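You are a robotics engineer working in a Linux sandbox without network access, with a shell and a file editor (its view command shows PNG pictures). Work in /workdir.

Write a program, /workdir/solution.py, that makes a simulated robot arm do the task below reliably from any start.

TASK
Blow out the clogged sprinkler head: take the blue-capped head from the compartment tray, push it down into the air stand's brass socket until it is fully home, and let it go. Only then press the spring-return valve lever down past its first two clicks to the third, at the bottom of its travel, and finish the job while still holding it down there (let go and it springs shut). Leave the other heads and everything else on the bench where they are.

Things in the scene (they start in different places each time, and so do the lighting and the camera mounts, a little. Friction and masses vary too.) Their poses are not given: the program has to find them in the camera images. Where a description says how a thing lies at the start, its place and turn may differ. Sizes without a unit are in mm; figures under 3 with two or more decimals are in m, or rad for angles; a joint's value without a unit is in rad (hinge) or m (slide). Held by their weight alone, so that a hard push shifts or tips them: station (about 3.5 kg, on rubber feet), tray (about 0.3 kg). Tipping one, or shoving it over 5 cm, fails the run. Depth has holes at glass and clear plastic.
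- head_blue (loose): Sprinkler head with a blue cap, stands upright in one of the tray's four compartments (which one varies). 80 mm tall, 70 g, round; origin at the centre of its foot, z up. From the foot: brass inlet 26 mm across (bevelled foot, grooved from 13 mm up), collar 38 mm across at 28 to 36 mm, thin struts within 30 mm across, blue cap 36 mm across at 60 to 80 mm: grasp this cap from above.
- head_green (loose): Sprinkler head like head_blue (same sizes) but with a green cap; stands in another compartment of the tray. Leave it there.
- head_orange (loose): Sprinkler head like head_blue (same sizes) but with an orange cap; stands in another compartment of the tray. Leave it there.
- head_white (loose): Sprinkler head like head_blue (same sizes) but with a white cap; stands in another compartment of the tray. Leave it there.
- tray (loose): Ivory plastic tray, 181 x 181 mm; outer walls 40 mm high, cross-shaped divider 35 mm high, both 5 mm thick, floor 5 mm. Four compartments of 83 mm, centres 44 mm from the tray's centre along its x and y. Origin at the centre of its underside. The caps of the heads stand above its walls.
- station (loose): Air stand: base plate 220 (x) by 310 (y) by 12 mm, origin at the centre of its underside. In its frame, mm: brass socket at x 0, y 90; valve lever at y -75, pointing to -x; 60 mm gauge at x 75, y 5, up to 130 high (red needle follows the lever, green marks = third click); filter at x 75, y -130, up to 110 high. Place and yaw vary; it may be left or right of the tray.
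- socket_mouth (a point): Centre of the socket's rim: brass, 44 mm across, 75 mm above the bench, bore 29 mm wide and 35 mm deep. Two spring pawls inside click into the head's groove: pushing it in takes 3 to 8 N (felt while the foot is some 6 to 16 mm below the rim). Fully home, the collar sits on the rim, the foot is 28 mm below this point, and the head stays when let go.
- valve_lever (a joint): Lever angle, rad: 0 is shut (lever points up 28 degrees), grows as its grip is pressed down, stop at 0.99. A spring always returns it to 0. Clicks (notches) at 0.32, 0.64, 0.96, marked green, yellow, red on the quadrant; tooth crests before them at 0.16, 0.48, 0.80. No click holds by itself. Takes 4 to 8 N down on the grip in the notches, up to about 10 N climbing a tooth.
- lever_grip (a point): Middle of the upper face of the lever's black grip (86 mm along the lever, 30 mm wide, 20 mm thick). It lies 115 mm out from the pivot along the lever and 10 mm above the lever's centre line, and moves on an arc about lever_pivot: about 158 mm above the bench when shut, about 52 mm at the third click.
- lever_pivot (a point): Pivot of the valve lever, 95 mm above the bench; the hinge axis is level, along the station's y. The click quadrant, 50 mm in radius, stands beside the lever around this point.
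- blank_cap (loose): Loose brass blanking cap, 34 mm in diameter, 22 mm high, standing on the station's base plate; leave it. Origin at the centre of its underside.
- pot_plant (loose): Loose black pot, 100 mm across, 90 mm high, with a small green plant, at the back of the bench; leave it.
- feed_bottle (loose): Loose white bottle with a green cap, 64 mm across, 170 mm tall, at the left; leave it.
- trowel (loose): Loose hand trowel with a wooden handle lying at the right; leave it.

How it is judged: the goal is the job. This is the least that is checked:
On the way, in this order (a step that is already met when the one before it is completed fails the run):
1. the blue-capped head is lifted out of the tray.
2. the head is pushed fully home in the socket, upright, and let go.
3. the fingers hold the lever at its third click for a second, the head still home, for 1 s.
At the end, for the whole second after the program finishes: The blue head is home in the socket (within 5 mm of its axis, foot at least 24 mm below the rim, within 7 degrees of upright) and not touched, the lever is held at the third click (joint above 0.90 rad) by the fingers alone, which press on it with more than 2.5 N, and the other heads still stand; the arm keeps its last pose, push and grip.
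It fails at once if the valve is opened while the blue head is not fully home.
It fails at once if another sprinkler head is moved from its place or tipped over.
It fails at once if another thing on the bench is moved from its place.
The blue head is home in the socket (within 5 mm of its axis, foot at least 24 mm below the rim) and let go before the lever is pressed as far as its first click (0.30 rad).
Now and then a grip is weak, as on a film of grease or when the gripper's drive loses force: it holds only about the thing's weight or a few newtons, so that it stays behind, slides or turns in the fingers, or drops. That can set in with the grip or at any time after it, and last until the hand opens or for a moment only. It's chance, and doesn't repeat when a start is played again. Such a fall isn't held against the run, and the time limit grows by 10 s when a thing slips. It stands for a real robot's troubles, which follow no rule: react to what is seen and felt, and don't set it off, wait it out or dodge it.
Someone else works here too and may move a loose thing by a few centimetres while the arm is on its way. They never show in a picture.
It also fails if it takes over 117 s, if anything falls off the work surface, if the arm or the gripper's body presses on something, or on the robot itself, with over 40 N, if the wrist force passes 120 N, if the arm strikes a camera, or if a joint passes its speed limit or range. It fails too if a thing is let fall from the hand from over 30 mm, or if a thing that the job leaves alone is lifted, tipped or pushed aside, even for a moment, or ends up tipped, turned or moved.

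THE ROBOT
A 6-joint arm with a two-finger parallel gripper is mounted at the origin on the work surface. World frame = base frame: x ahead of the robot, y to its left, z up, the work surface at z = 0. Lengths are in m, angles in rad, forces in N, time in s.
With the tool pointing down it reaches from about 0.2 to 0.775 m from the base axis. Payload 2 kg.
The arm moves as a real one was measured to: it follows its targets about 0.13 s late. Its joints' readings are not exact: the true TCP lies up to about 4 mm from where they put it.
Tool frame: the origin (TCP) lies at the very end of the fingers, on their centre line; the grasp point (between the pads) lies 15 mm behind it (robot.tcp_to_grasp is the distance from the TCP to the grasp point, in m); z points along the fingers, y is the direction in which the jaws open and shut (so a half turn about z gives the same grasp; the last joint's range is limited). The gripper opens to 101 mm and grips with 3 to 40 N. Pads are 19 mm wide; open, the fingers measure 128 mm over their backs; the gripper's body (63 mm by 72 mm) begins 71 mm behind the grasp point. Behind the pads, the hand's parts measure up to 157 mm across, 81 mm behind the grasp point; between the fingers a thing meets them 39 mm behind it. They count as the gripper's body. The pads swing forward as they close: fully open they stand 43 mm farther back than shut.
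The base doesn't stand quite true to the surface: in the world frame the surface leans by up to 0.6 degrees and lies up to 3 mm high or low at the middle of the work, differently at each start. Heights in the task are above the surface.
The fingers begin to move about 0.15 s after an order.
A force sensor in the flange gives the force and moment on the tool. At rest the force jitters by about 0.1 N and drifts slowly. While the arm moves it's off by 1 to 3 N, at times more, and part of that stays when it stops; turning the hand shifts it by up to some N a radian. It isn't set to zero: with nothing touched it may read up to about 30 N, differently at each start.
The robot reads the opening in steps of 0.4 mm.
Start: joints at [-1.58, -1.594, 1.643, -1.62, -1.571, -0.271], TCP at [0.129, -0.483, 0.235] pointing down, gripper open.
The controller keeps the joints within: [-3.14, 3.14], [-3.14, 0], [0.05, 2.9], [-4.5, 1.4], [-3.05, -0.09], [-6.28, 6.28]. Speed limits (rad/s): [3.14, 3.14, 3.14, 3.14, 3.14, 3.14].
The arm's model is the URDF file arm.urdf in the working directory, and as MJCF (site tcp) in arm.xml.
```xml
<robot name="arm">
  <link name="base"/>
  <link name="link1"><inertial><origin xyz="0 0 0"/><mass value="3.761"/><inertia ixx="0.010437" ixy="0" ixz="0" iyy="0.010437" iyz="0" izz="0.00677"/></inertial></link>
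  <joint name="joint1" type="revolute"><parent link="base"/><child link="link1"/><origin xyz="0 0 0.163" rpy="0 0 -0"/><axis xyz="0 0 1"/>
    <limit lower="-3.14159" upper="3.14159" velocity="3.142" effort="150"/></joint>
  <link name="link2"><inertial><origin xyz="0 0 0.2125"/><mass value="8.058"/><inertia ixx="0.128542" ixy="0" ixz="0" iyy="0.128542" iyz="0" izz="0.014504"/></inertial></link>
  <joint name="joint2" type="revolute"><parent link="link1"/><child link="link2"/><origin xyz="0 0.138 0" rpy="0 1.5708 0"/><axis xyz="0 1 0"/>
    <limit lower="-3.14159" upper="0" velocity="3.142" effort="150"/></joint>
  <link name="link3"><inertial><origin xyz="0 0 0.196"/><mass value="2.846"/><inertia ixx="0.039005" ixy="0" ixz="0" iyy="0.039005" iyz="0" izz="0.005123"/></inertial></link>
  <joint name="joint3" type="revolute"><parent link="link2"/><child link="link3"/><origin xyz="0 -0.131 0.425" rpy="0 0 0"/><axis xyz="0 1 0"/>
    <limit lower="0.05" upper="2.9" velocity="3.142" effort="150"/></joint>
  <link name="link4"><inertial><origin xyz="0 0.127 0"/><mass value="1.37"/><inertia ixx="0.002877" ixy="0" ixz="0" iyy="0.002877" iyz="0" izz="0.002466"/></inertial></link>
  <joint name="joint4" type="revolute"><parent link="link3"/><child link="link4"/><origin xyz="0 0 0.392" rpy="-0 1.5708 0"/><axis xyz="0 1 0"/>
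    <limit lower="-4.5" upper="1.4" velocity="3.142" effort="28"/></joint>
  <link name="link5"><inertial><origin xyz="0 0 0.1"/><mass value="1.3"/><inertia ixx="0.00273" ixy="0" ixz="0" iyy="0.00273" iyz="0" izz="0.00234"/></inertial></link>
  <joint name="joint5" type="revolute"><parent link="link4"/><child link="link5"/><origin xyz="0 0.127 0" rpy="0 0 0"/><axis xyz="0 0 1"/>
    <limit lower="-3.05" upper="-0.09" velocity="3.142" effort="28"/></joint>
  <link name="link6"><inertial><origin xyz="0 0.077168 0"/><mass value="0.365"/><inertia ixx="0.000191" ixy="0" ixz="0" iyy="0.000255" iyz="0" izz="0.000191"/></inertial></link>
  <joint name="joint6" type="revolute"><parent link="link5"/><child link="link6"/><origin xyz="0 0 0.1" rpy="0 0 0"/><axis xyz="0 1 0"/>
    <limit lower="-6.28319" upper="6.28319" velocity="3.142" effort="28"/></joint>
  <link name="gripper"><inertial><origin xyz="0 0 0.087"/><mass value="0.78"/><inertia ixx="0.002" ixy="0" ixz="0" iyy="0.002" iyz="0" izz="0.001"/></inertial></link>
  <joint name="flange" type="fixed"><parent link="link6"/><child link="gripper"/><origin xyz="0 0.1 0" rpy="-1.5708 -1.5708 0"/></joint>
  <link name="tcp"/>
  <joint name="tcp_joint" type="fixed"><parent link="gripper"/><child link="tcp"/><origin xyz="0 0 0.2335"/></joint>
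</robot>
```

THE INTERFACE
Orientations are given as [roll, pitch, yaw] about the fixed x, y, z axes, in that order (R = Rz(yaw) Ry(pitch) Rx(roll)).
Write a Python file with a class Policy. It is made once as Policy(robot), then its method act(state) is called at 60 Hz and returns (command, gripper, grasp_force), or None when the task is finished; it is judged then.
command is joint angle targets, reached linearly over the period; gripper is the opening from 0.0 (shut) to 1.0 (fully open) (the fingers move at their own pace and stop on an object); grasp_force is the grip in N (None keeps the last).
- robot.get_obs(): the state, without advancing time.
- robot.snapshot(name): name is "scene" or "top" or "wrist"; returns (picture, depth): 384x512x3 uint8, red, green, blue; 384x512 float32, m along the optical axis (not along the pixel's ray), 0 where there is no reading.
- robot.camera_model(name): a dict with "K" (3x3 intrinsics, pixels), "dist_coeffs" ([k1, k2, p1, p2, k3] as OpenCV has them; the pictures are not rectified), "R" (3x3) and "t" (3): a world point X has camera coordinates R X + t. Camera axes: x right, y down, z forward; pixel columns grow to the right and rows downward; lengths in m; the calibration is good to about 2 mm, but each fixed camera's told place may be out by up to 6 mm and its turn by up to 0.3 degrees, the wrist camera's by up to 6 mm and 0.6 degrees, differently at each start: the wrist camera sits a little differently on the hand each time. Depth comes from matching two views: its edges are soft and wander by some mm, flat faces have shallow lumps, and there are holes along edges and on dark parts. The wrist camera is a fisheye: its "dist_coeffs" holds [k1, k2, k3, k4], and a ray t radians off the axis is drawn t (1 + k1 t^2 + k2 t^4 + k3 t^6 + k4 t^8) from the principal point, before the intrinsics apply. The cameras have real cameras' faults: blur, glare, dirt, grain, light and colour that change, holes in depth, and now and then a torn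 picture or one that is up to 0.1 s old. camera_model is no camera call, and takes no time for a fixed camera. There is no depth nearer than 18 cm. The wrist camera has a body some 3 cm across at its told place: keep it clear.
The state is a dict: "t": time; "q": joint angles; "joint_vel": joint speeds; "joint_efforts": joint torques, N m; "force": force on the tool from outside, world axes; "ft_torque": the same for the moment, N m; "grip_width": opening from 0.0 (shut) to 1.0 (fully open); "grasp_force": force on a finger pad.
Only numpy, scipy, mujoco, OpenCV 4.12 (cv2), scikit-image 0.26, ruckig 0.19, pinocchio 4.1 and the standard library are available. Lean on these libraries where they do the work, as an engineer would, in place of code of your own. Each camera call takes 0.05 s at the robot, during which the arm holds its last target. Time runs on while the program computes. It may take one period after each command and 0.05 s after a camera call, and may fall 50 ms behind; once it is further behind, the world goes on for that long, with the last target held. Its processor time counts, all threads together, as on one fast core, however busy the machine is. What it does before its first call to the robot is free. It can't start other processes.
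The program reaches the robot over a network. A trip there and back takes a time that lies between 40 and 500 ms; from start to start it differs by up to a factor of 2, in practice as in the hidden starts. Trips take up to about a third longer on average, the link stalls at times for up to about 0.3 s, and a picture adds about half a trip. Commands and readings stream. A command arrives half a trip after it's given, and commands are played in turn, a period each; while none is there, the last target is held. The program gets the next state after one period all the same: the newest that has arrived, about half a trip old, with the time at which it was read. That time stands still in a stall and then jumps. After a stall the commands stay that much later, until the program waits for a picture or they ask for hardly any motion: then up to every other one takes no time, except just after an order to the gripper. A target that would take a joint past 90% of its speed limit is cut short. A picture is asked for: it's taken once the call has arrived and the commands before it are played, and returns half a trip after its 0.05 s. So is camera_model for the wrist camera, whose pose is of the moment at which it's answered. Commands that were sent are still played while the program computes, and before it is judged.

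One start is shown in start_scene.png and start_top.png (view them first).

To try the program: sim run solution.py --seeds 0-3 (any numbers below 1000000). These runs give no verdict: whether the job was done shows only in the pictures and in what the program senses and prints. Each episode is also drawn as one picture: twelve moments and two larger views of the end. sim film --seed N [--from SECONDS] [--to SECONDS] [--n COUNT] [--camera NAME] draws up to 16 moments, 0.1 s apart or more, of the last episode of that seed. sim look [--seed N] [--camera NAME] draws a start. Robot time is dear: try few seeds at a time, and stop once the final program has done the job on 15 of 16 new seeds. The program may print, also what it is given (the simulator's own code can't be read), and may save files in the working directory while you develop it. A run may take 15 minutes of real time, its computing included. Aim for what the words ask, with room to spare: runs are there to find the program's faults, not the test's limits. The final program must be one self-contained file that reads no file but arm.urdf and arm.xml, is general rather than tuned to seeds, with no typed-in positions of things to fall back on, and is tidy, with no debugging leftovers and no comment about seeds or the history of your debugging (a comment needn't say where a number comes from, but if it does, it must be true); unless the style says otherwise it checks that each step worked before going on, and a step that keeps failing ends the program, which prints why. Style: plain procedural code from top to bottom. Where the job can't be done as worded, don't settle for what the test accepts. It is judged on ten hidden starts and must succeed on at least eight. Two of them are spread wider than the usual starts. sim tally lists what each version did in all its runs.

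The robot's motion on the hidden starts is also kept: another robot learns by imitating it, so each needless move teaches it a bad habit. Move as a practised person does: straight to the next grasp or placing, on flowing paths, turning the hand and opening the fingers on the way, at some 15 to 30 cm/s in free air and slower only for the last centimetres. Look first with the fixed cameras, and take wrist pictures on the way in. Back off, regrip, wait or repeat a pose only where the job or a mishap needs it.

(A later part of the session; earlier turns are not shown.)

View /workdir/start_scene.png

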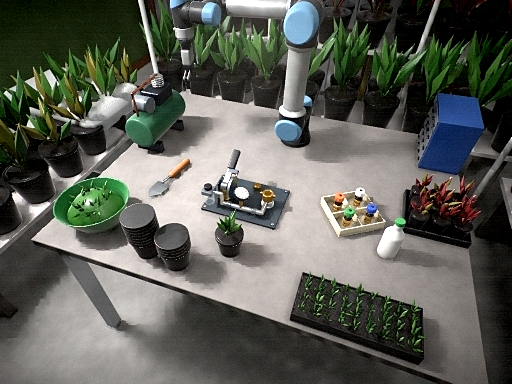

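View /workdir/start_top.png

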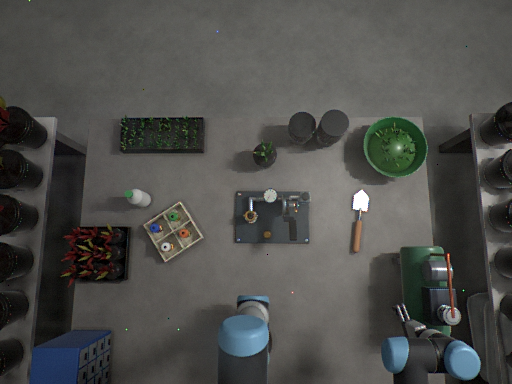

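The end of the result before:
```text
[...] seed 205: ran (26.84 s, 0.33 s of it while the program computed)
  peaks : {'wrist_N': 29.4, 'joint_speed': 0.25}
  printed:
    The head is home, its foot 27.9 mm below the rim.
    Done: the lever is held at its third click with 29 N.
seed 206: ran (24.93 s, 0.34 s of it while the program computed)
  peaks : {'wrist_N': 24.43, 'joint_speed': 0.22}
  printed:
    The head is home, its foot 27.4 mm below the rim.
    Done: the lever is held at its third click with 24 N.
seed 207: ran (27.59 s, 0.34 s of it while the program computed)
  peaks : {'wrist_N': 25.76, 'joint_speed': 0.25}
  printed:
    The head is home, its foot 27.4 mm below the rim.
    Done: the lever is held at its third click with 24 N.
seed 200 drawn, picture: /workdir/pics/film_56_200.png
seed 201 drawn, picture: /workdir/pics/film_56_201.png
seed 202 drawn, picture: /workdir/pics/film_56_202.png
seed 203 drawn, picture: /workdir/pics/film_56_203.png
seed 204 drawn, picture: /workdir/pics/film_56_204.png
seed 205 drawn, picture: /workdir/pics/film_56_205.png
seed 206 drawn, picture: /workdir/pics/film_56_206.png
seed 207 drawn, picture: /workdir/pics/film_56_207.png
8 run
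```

```bash
cd /workdir; sim run solution.py --seeds 208-215 | sed 's/(forces smoothed.*limit)//' | grep -v drawn; python3 - <<'E'
import cv2,glob,numpy as np
t=[]
for s in range(200,216):
    i=cv2.imread(glob.glob('pics/film_*_%d.png'%s)[-1])
    a=cv2.resize(i[810:1030,700:1080],None,fx=1.6,fy=1.6,interpolation=cv2.INTER_CUBIC);w=cv2.resize(i[720:1000,170:400],(289,352))
    c=np.hstack([a,w]);cv2.putText(c,str(s),(5,20),0,.7,(0,255,255),2);t.append(c)
for k in(0,1):cv2.imwrite('pics/end%d.png'%k,np.vstack([np.hstack(t[8*k+i:8*k+i+2]) for i in range(0,8,2)]))
E
```

View /workdir/pics/end0.png

View /workdir/pics/end1.png

```text
seed 208: ran (28.31 s, 0.34 s of it while the program computed)
  peaks : {'wrist_N': 27.81, 'joint_speed': 0.3}
  printed:
    The head is home, its foot 27.9 mm below the rim.
    Done: the lever is held at its third click with 26 N.
seed 209: ran (24.52 s, 0.33 s of it while the program computed)
  peaks : {'wrist_N': 23.96, 'joint_speed': 0.2}
  printed:
    The head is home, its foot 27.1 mm below the rim.
    Done: the lever is held at its third click with 24 N.
seed 210: ran (26.77 s, 0.33 s of it while the program computed)
  peaks : {'wrist_N': 30.23, 'joint_speed': 0.29}
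  printed:
    The head is home, its foot 27.3 mm below the rim.
    Done: the lever is held at its third click with 30 N.
seed 211: ran (25.53 s, 0.33 s of it while the program computed)
  peaks : {'wrist_N': 23.71, 'joint_speed': 0.3}
  printed:
    The head is home, its foot 27.1 mm below the rim.
    Done: the lever is held at its third click with 23 N.
seed 212: ran (26.89 s, 0.31 s of it while the program computed)
  peaks : {'wrist_N': 26.37, 'joint_speed': 0.28}
  printed:
    The head is home, its foot 27.4 mm below the rim.
    Done: the lever is held at its third click with 26 N.
seed 213: ran (28.57 s, 0.34 s of it while the program computed)
  peaks : {'wrist_N': 28.26, 'joint_speed': 0.2}
  printed:
    The head is home, its foot 27.7 mm below the rim.
    Done: the lever is held at its third click with 29 N.
seed 214: ran (27.14 s, 0.32 s of it while the program computed)
  peaks : {'wrist_N': 30.28, 'joint_speed': 0.28}
  printed:
    The head is home, its foot 28.3 mm below the rim.
    Done: the lever is held at its third click with 27 N.
seed 215: ran (25.05 s, 0.33 s of it while the program computed)
  peaks : {'wrist_N': 23.58, 'joint_speed': 0.26}
  printed:
    The head is home, its foot 27.5 mm below the rim.
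    Done: the lever is held at its third click with 24 N.
8 run
```

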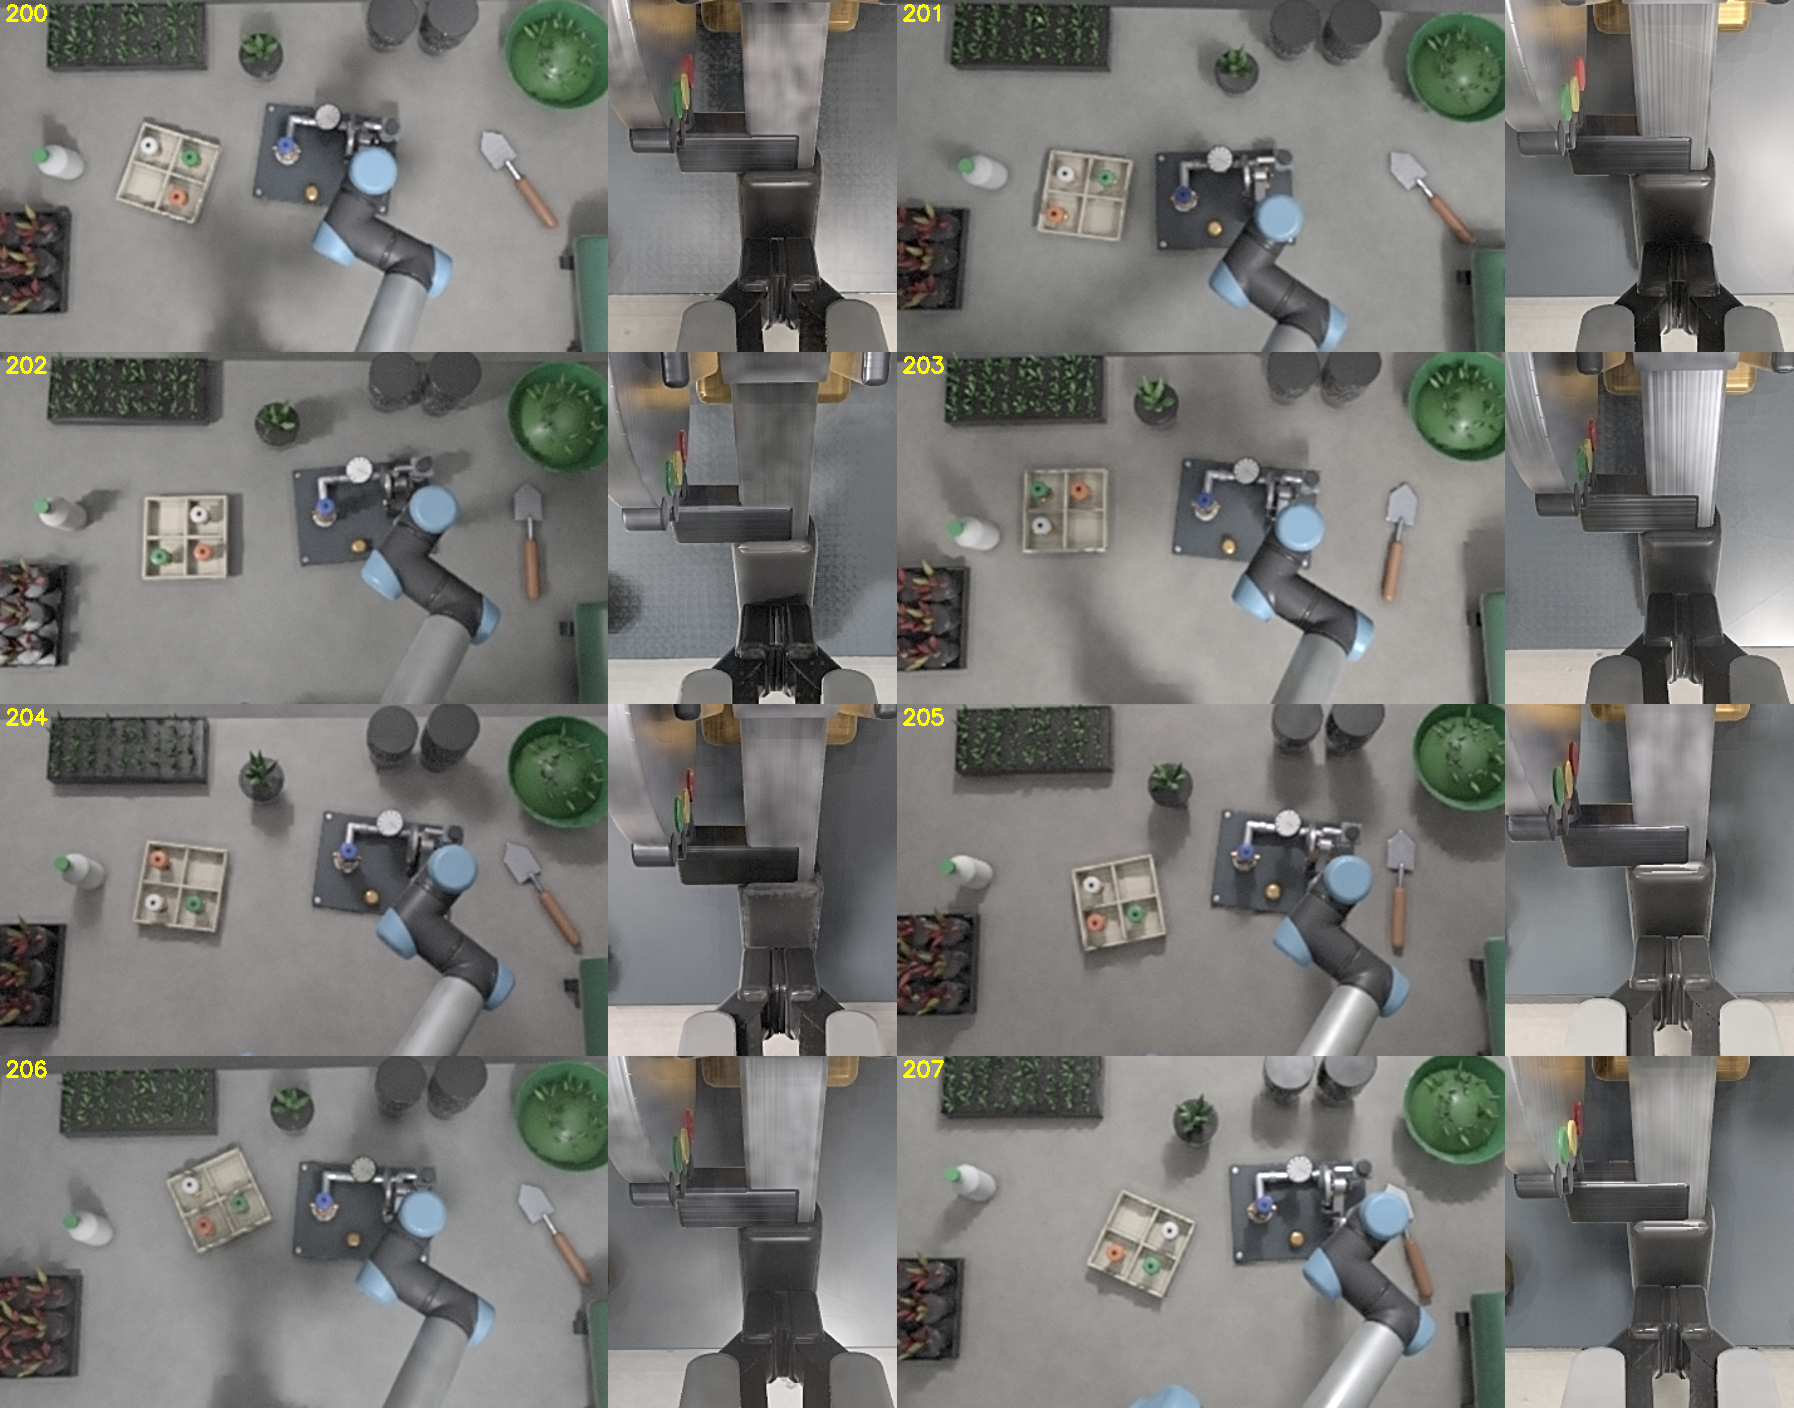

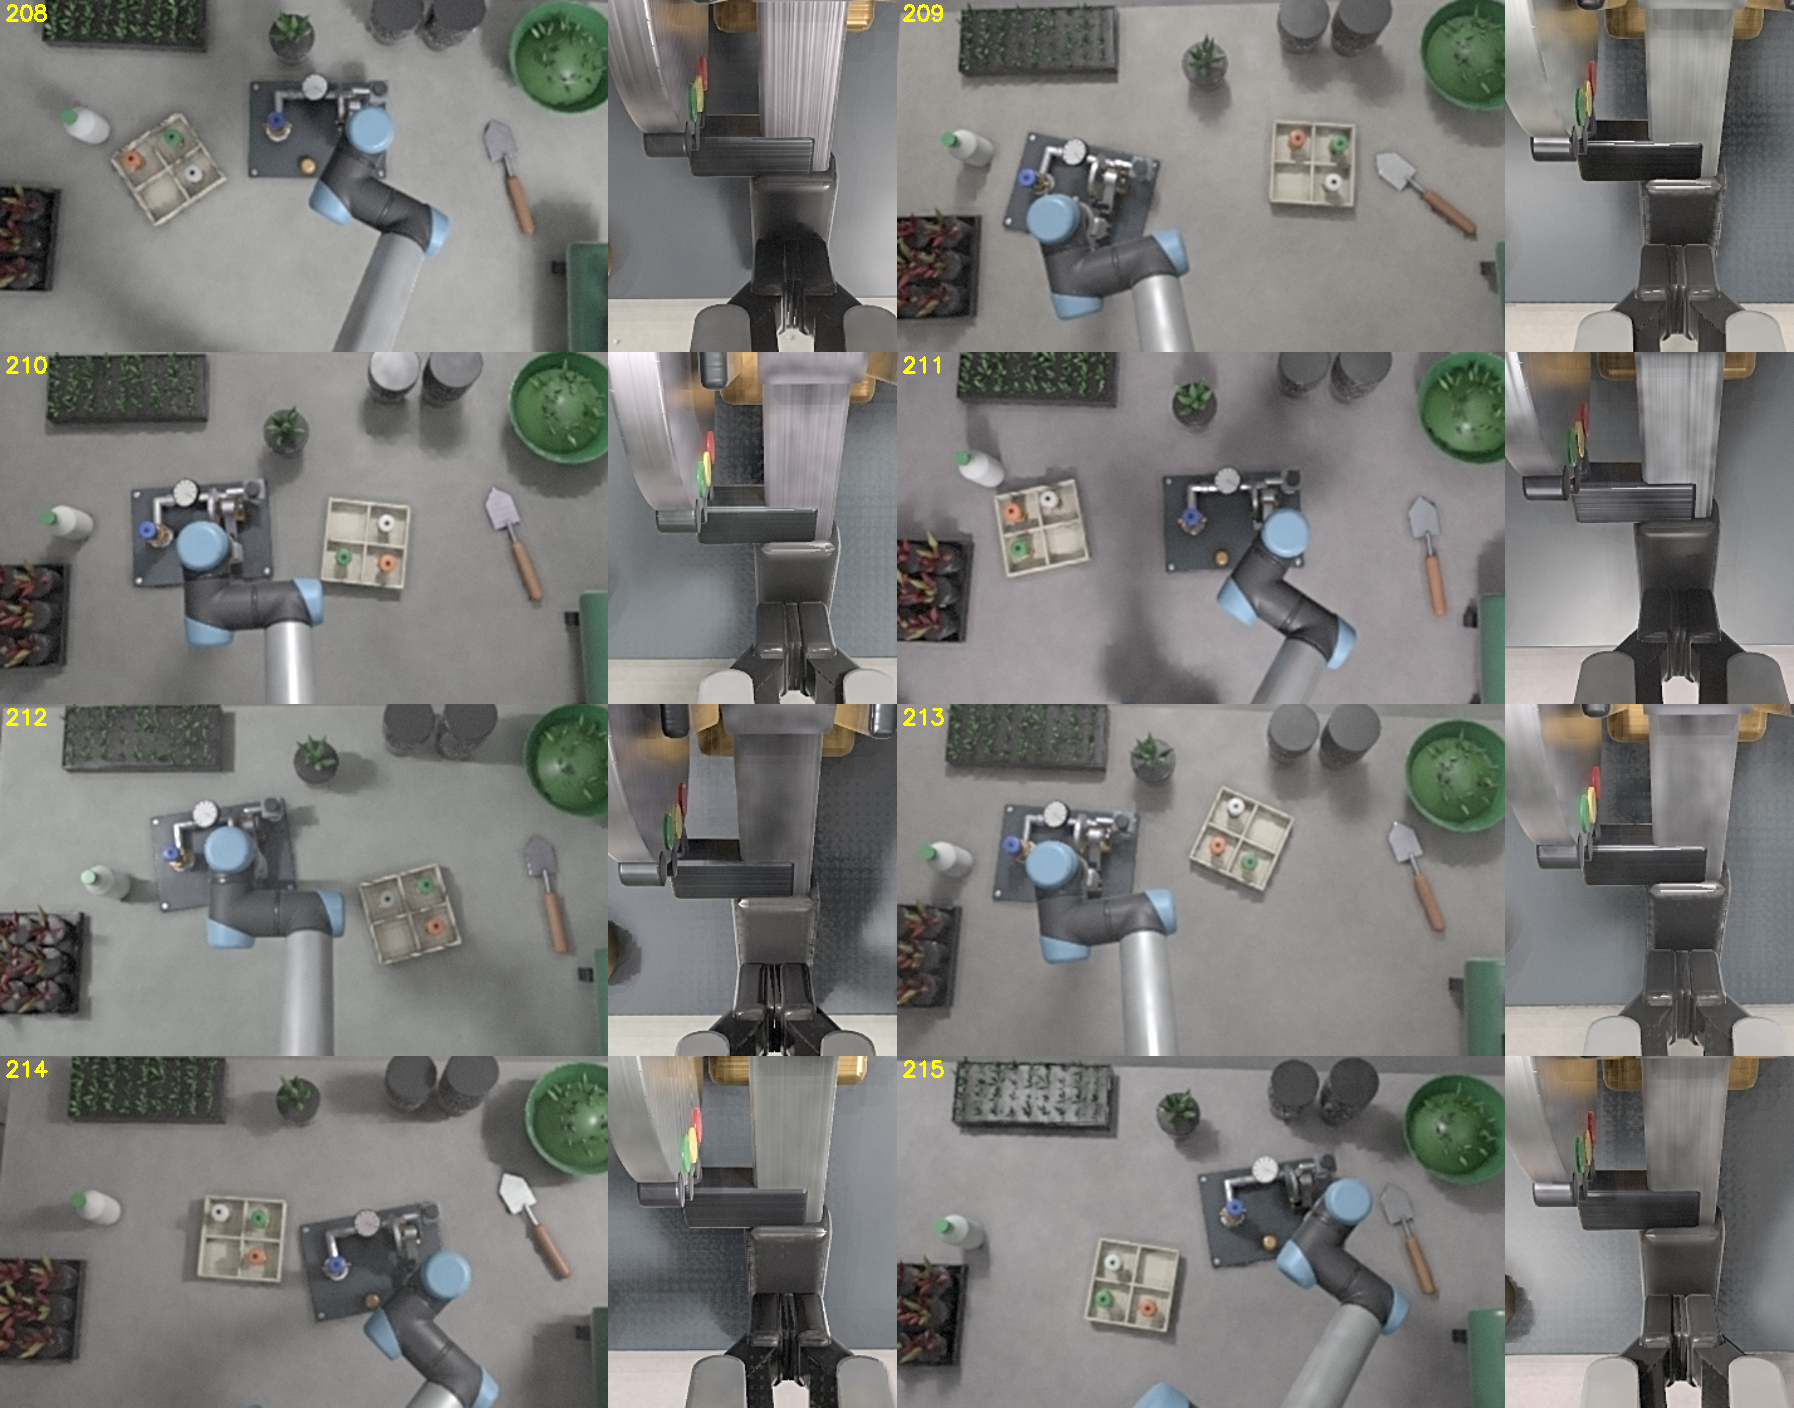

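```bash
cd /workdir; sim tally | tail -30; grep -niE "seed|debug|pickle|open\(" solution.py; wc -l solution.py; rm -rf __pycache__ data dev
```

```text
versions 1-8: 27 runs
version 9, dev/run_h.py: 1 runs, on seeds 7; peak wrist force 35 N, highest fall 165 mm, largest shift of a thing to be left alone 5 mm
version 10, dev/run_i.py: 1 runs, on seeds 5; peak wrist force 6 N, highest fall 46 mm, largest shift of a thing to be left alone 0 mm
version 11, dev/run_i.py: 1 runs, on seeds 5; peak wrist force 28 N, highest fall 60 mm, largest shift of a thing to be left alone 0 mm
version 12, dev/run_j.py: 1 runs, on seeds 3; peak wrist force 22 N, highest fall 0 mm, largest shift of a thing to be left alone 0 mm
version 13, dev/run_k.py: 1 runs, on seeds 6; peak wrist force 23 N, highest fall 0 mm, largest shift of a thing to be left alone 0 mm
version 14, dev/run_l.py: 2 runs, on seeds 2,7; peak wrist force 37 N, highest fall 0 mm, largest shift of a thing to be left alone 0 mm
version 15, dev/run_m.py: 1 runs, on seeds 3; peak wrist force 24 N, highest fall 0 mm, largest shift of a thing to be left alone 0 mm
version 16, dev/run_m.py: 1 runs, on seeds 3; peak wrist force 16 N, highest fall 1 mm, largest shift of a thing to be left alone 0 mm
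version 17, dev/run_n.py: 1 runs, on seeds 4; peak wrist force 29 N, highest fall 0 mm, largest shift of a thing to be left alone 0 mm
version 18, solution.py: 8 runs, on seeds 100-107; peak wrist force 52 N, highest fall 0 mm, largest shift of a thing to be left alone 0 mm
version 19, dev/run_o.py: 3 runs, on seeds 102,105,107; peak wrist force 49 N, highest fall 0 mm, largest shift of a thing to be left alone 0 mm
version 20, solution.py as it stands: 16 runs, on seeds 200-215; peak wrist force 31 N, highest fall 0 mm, largest shift of a thing to be left alone 0 mm
879 solution.py
```

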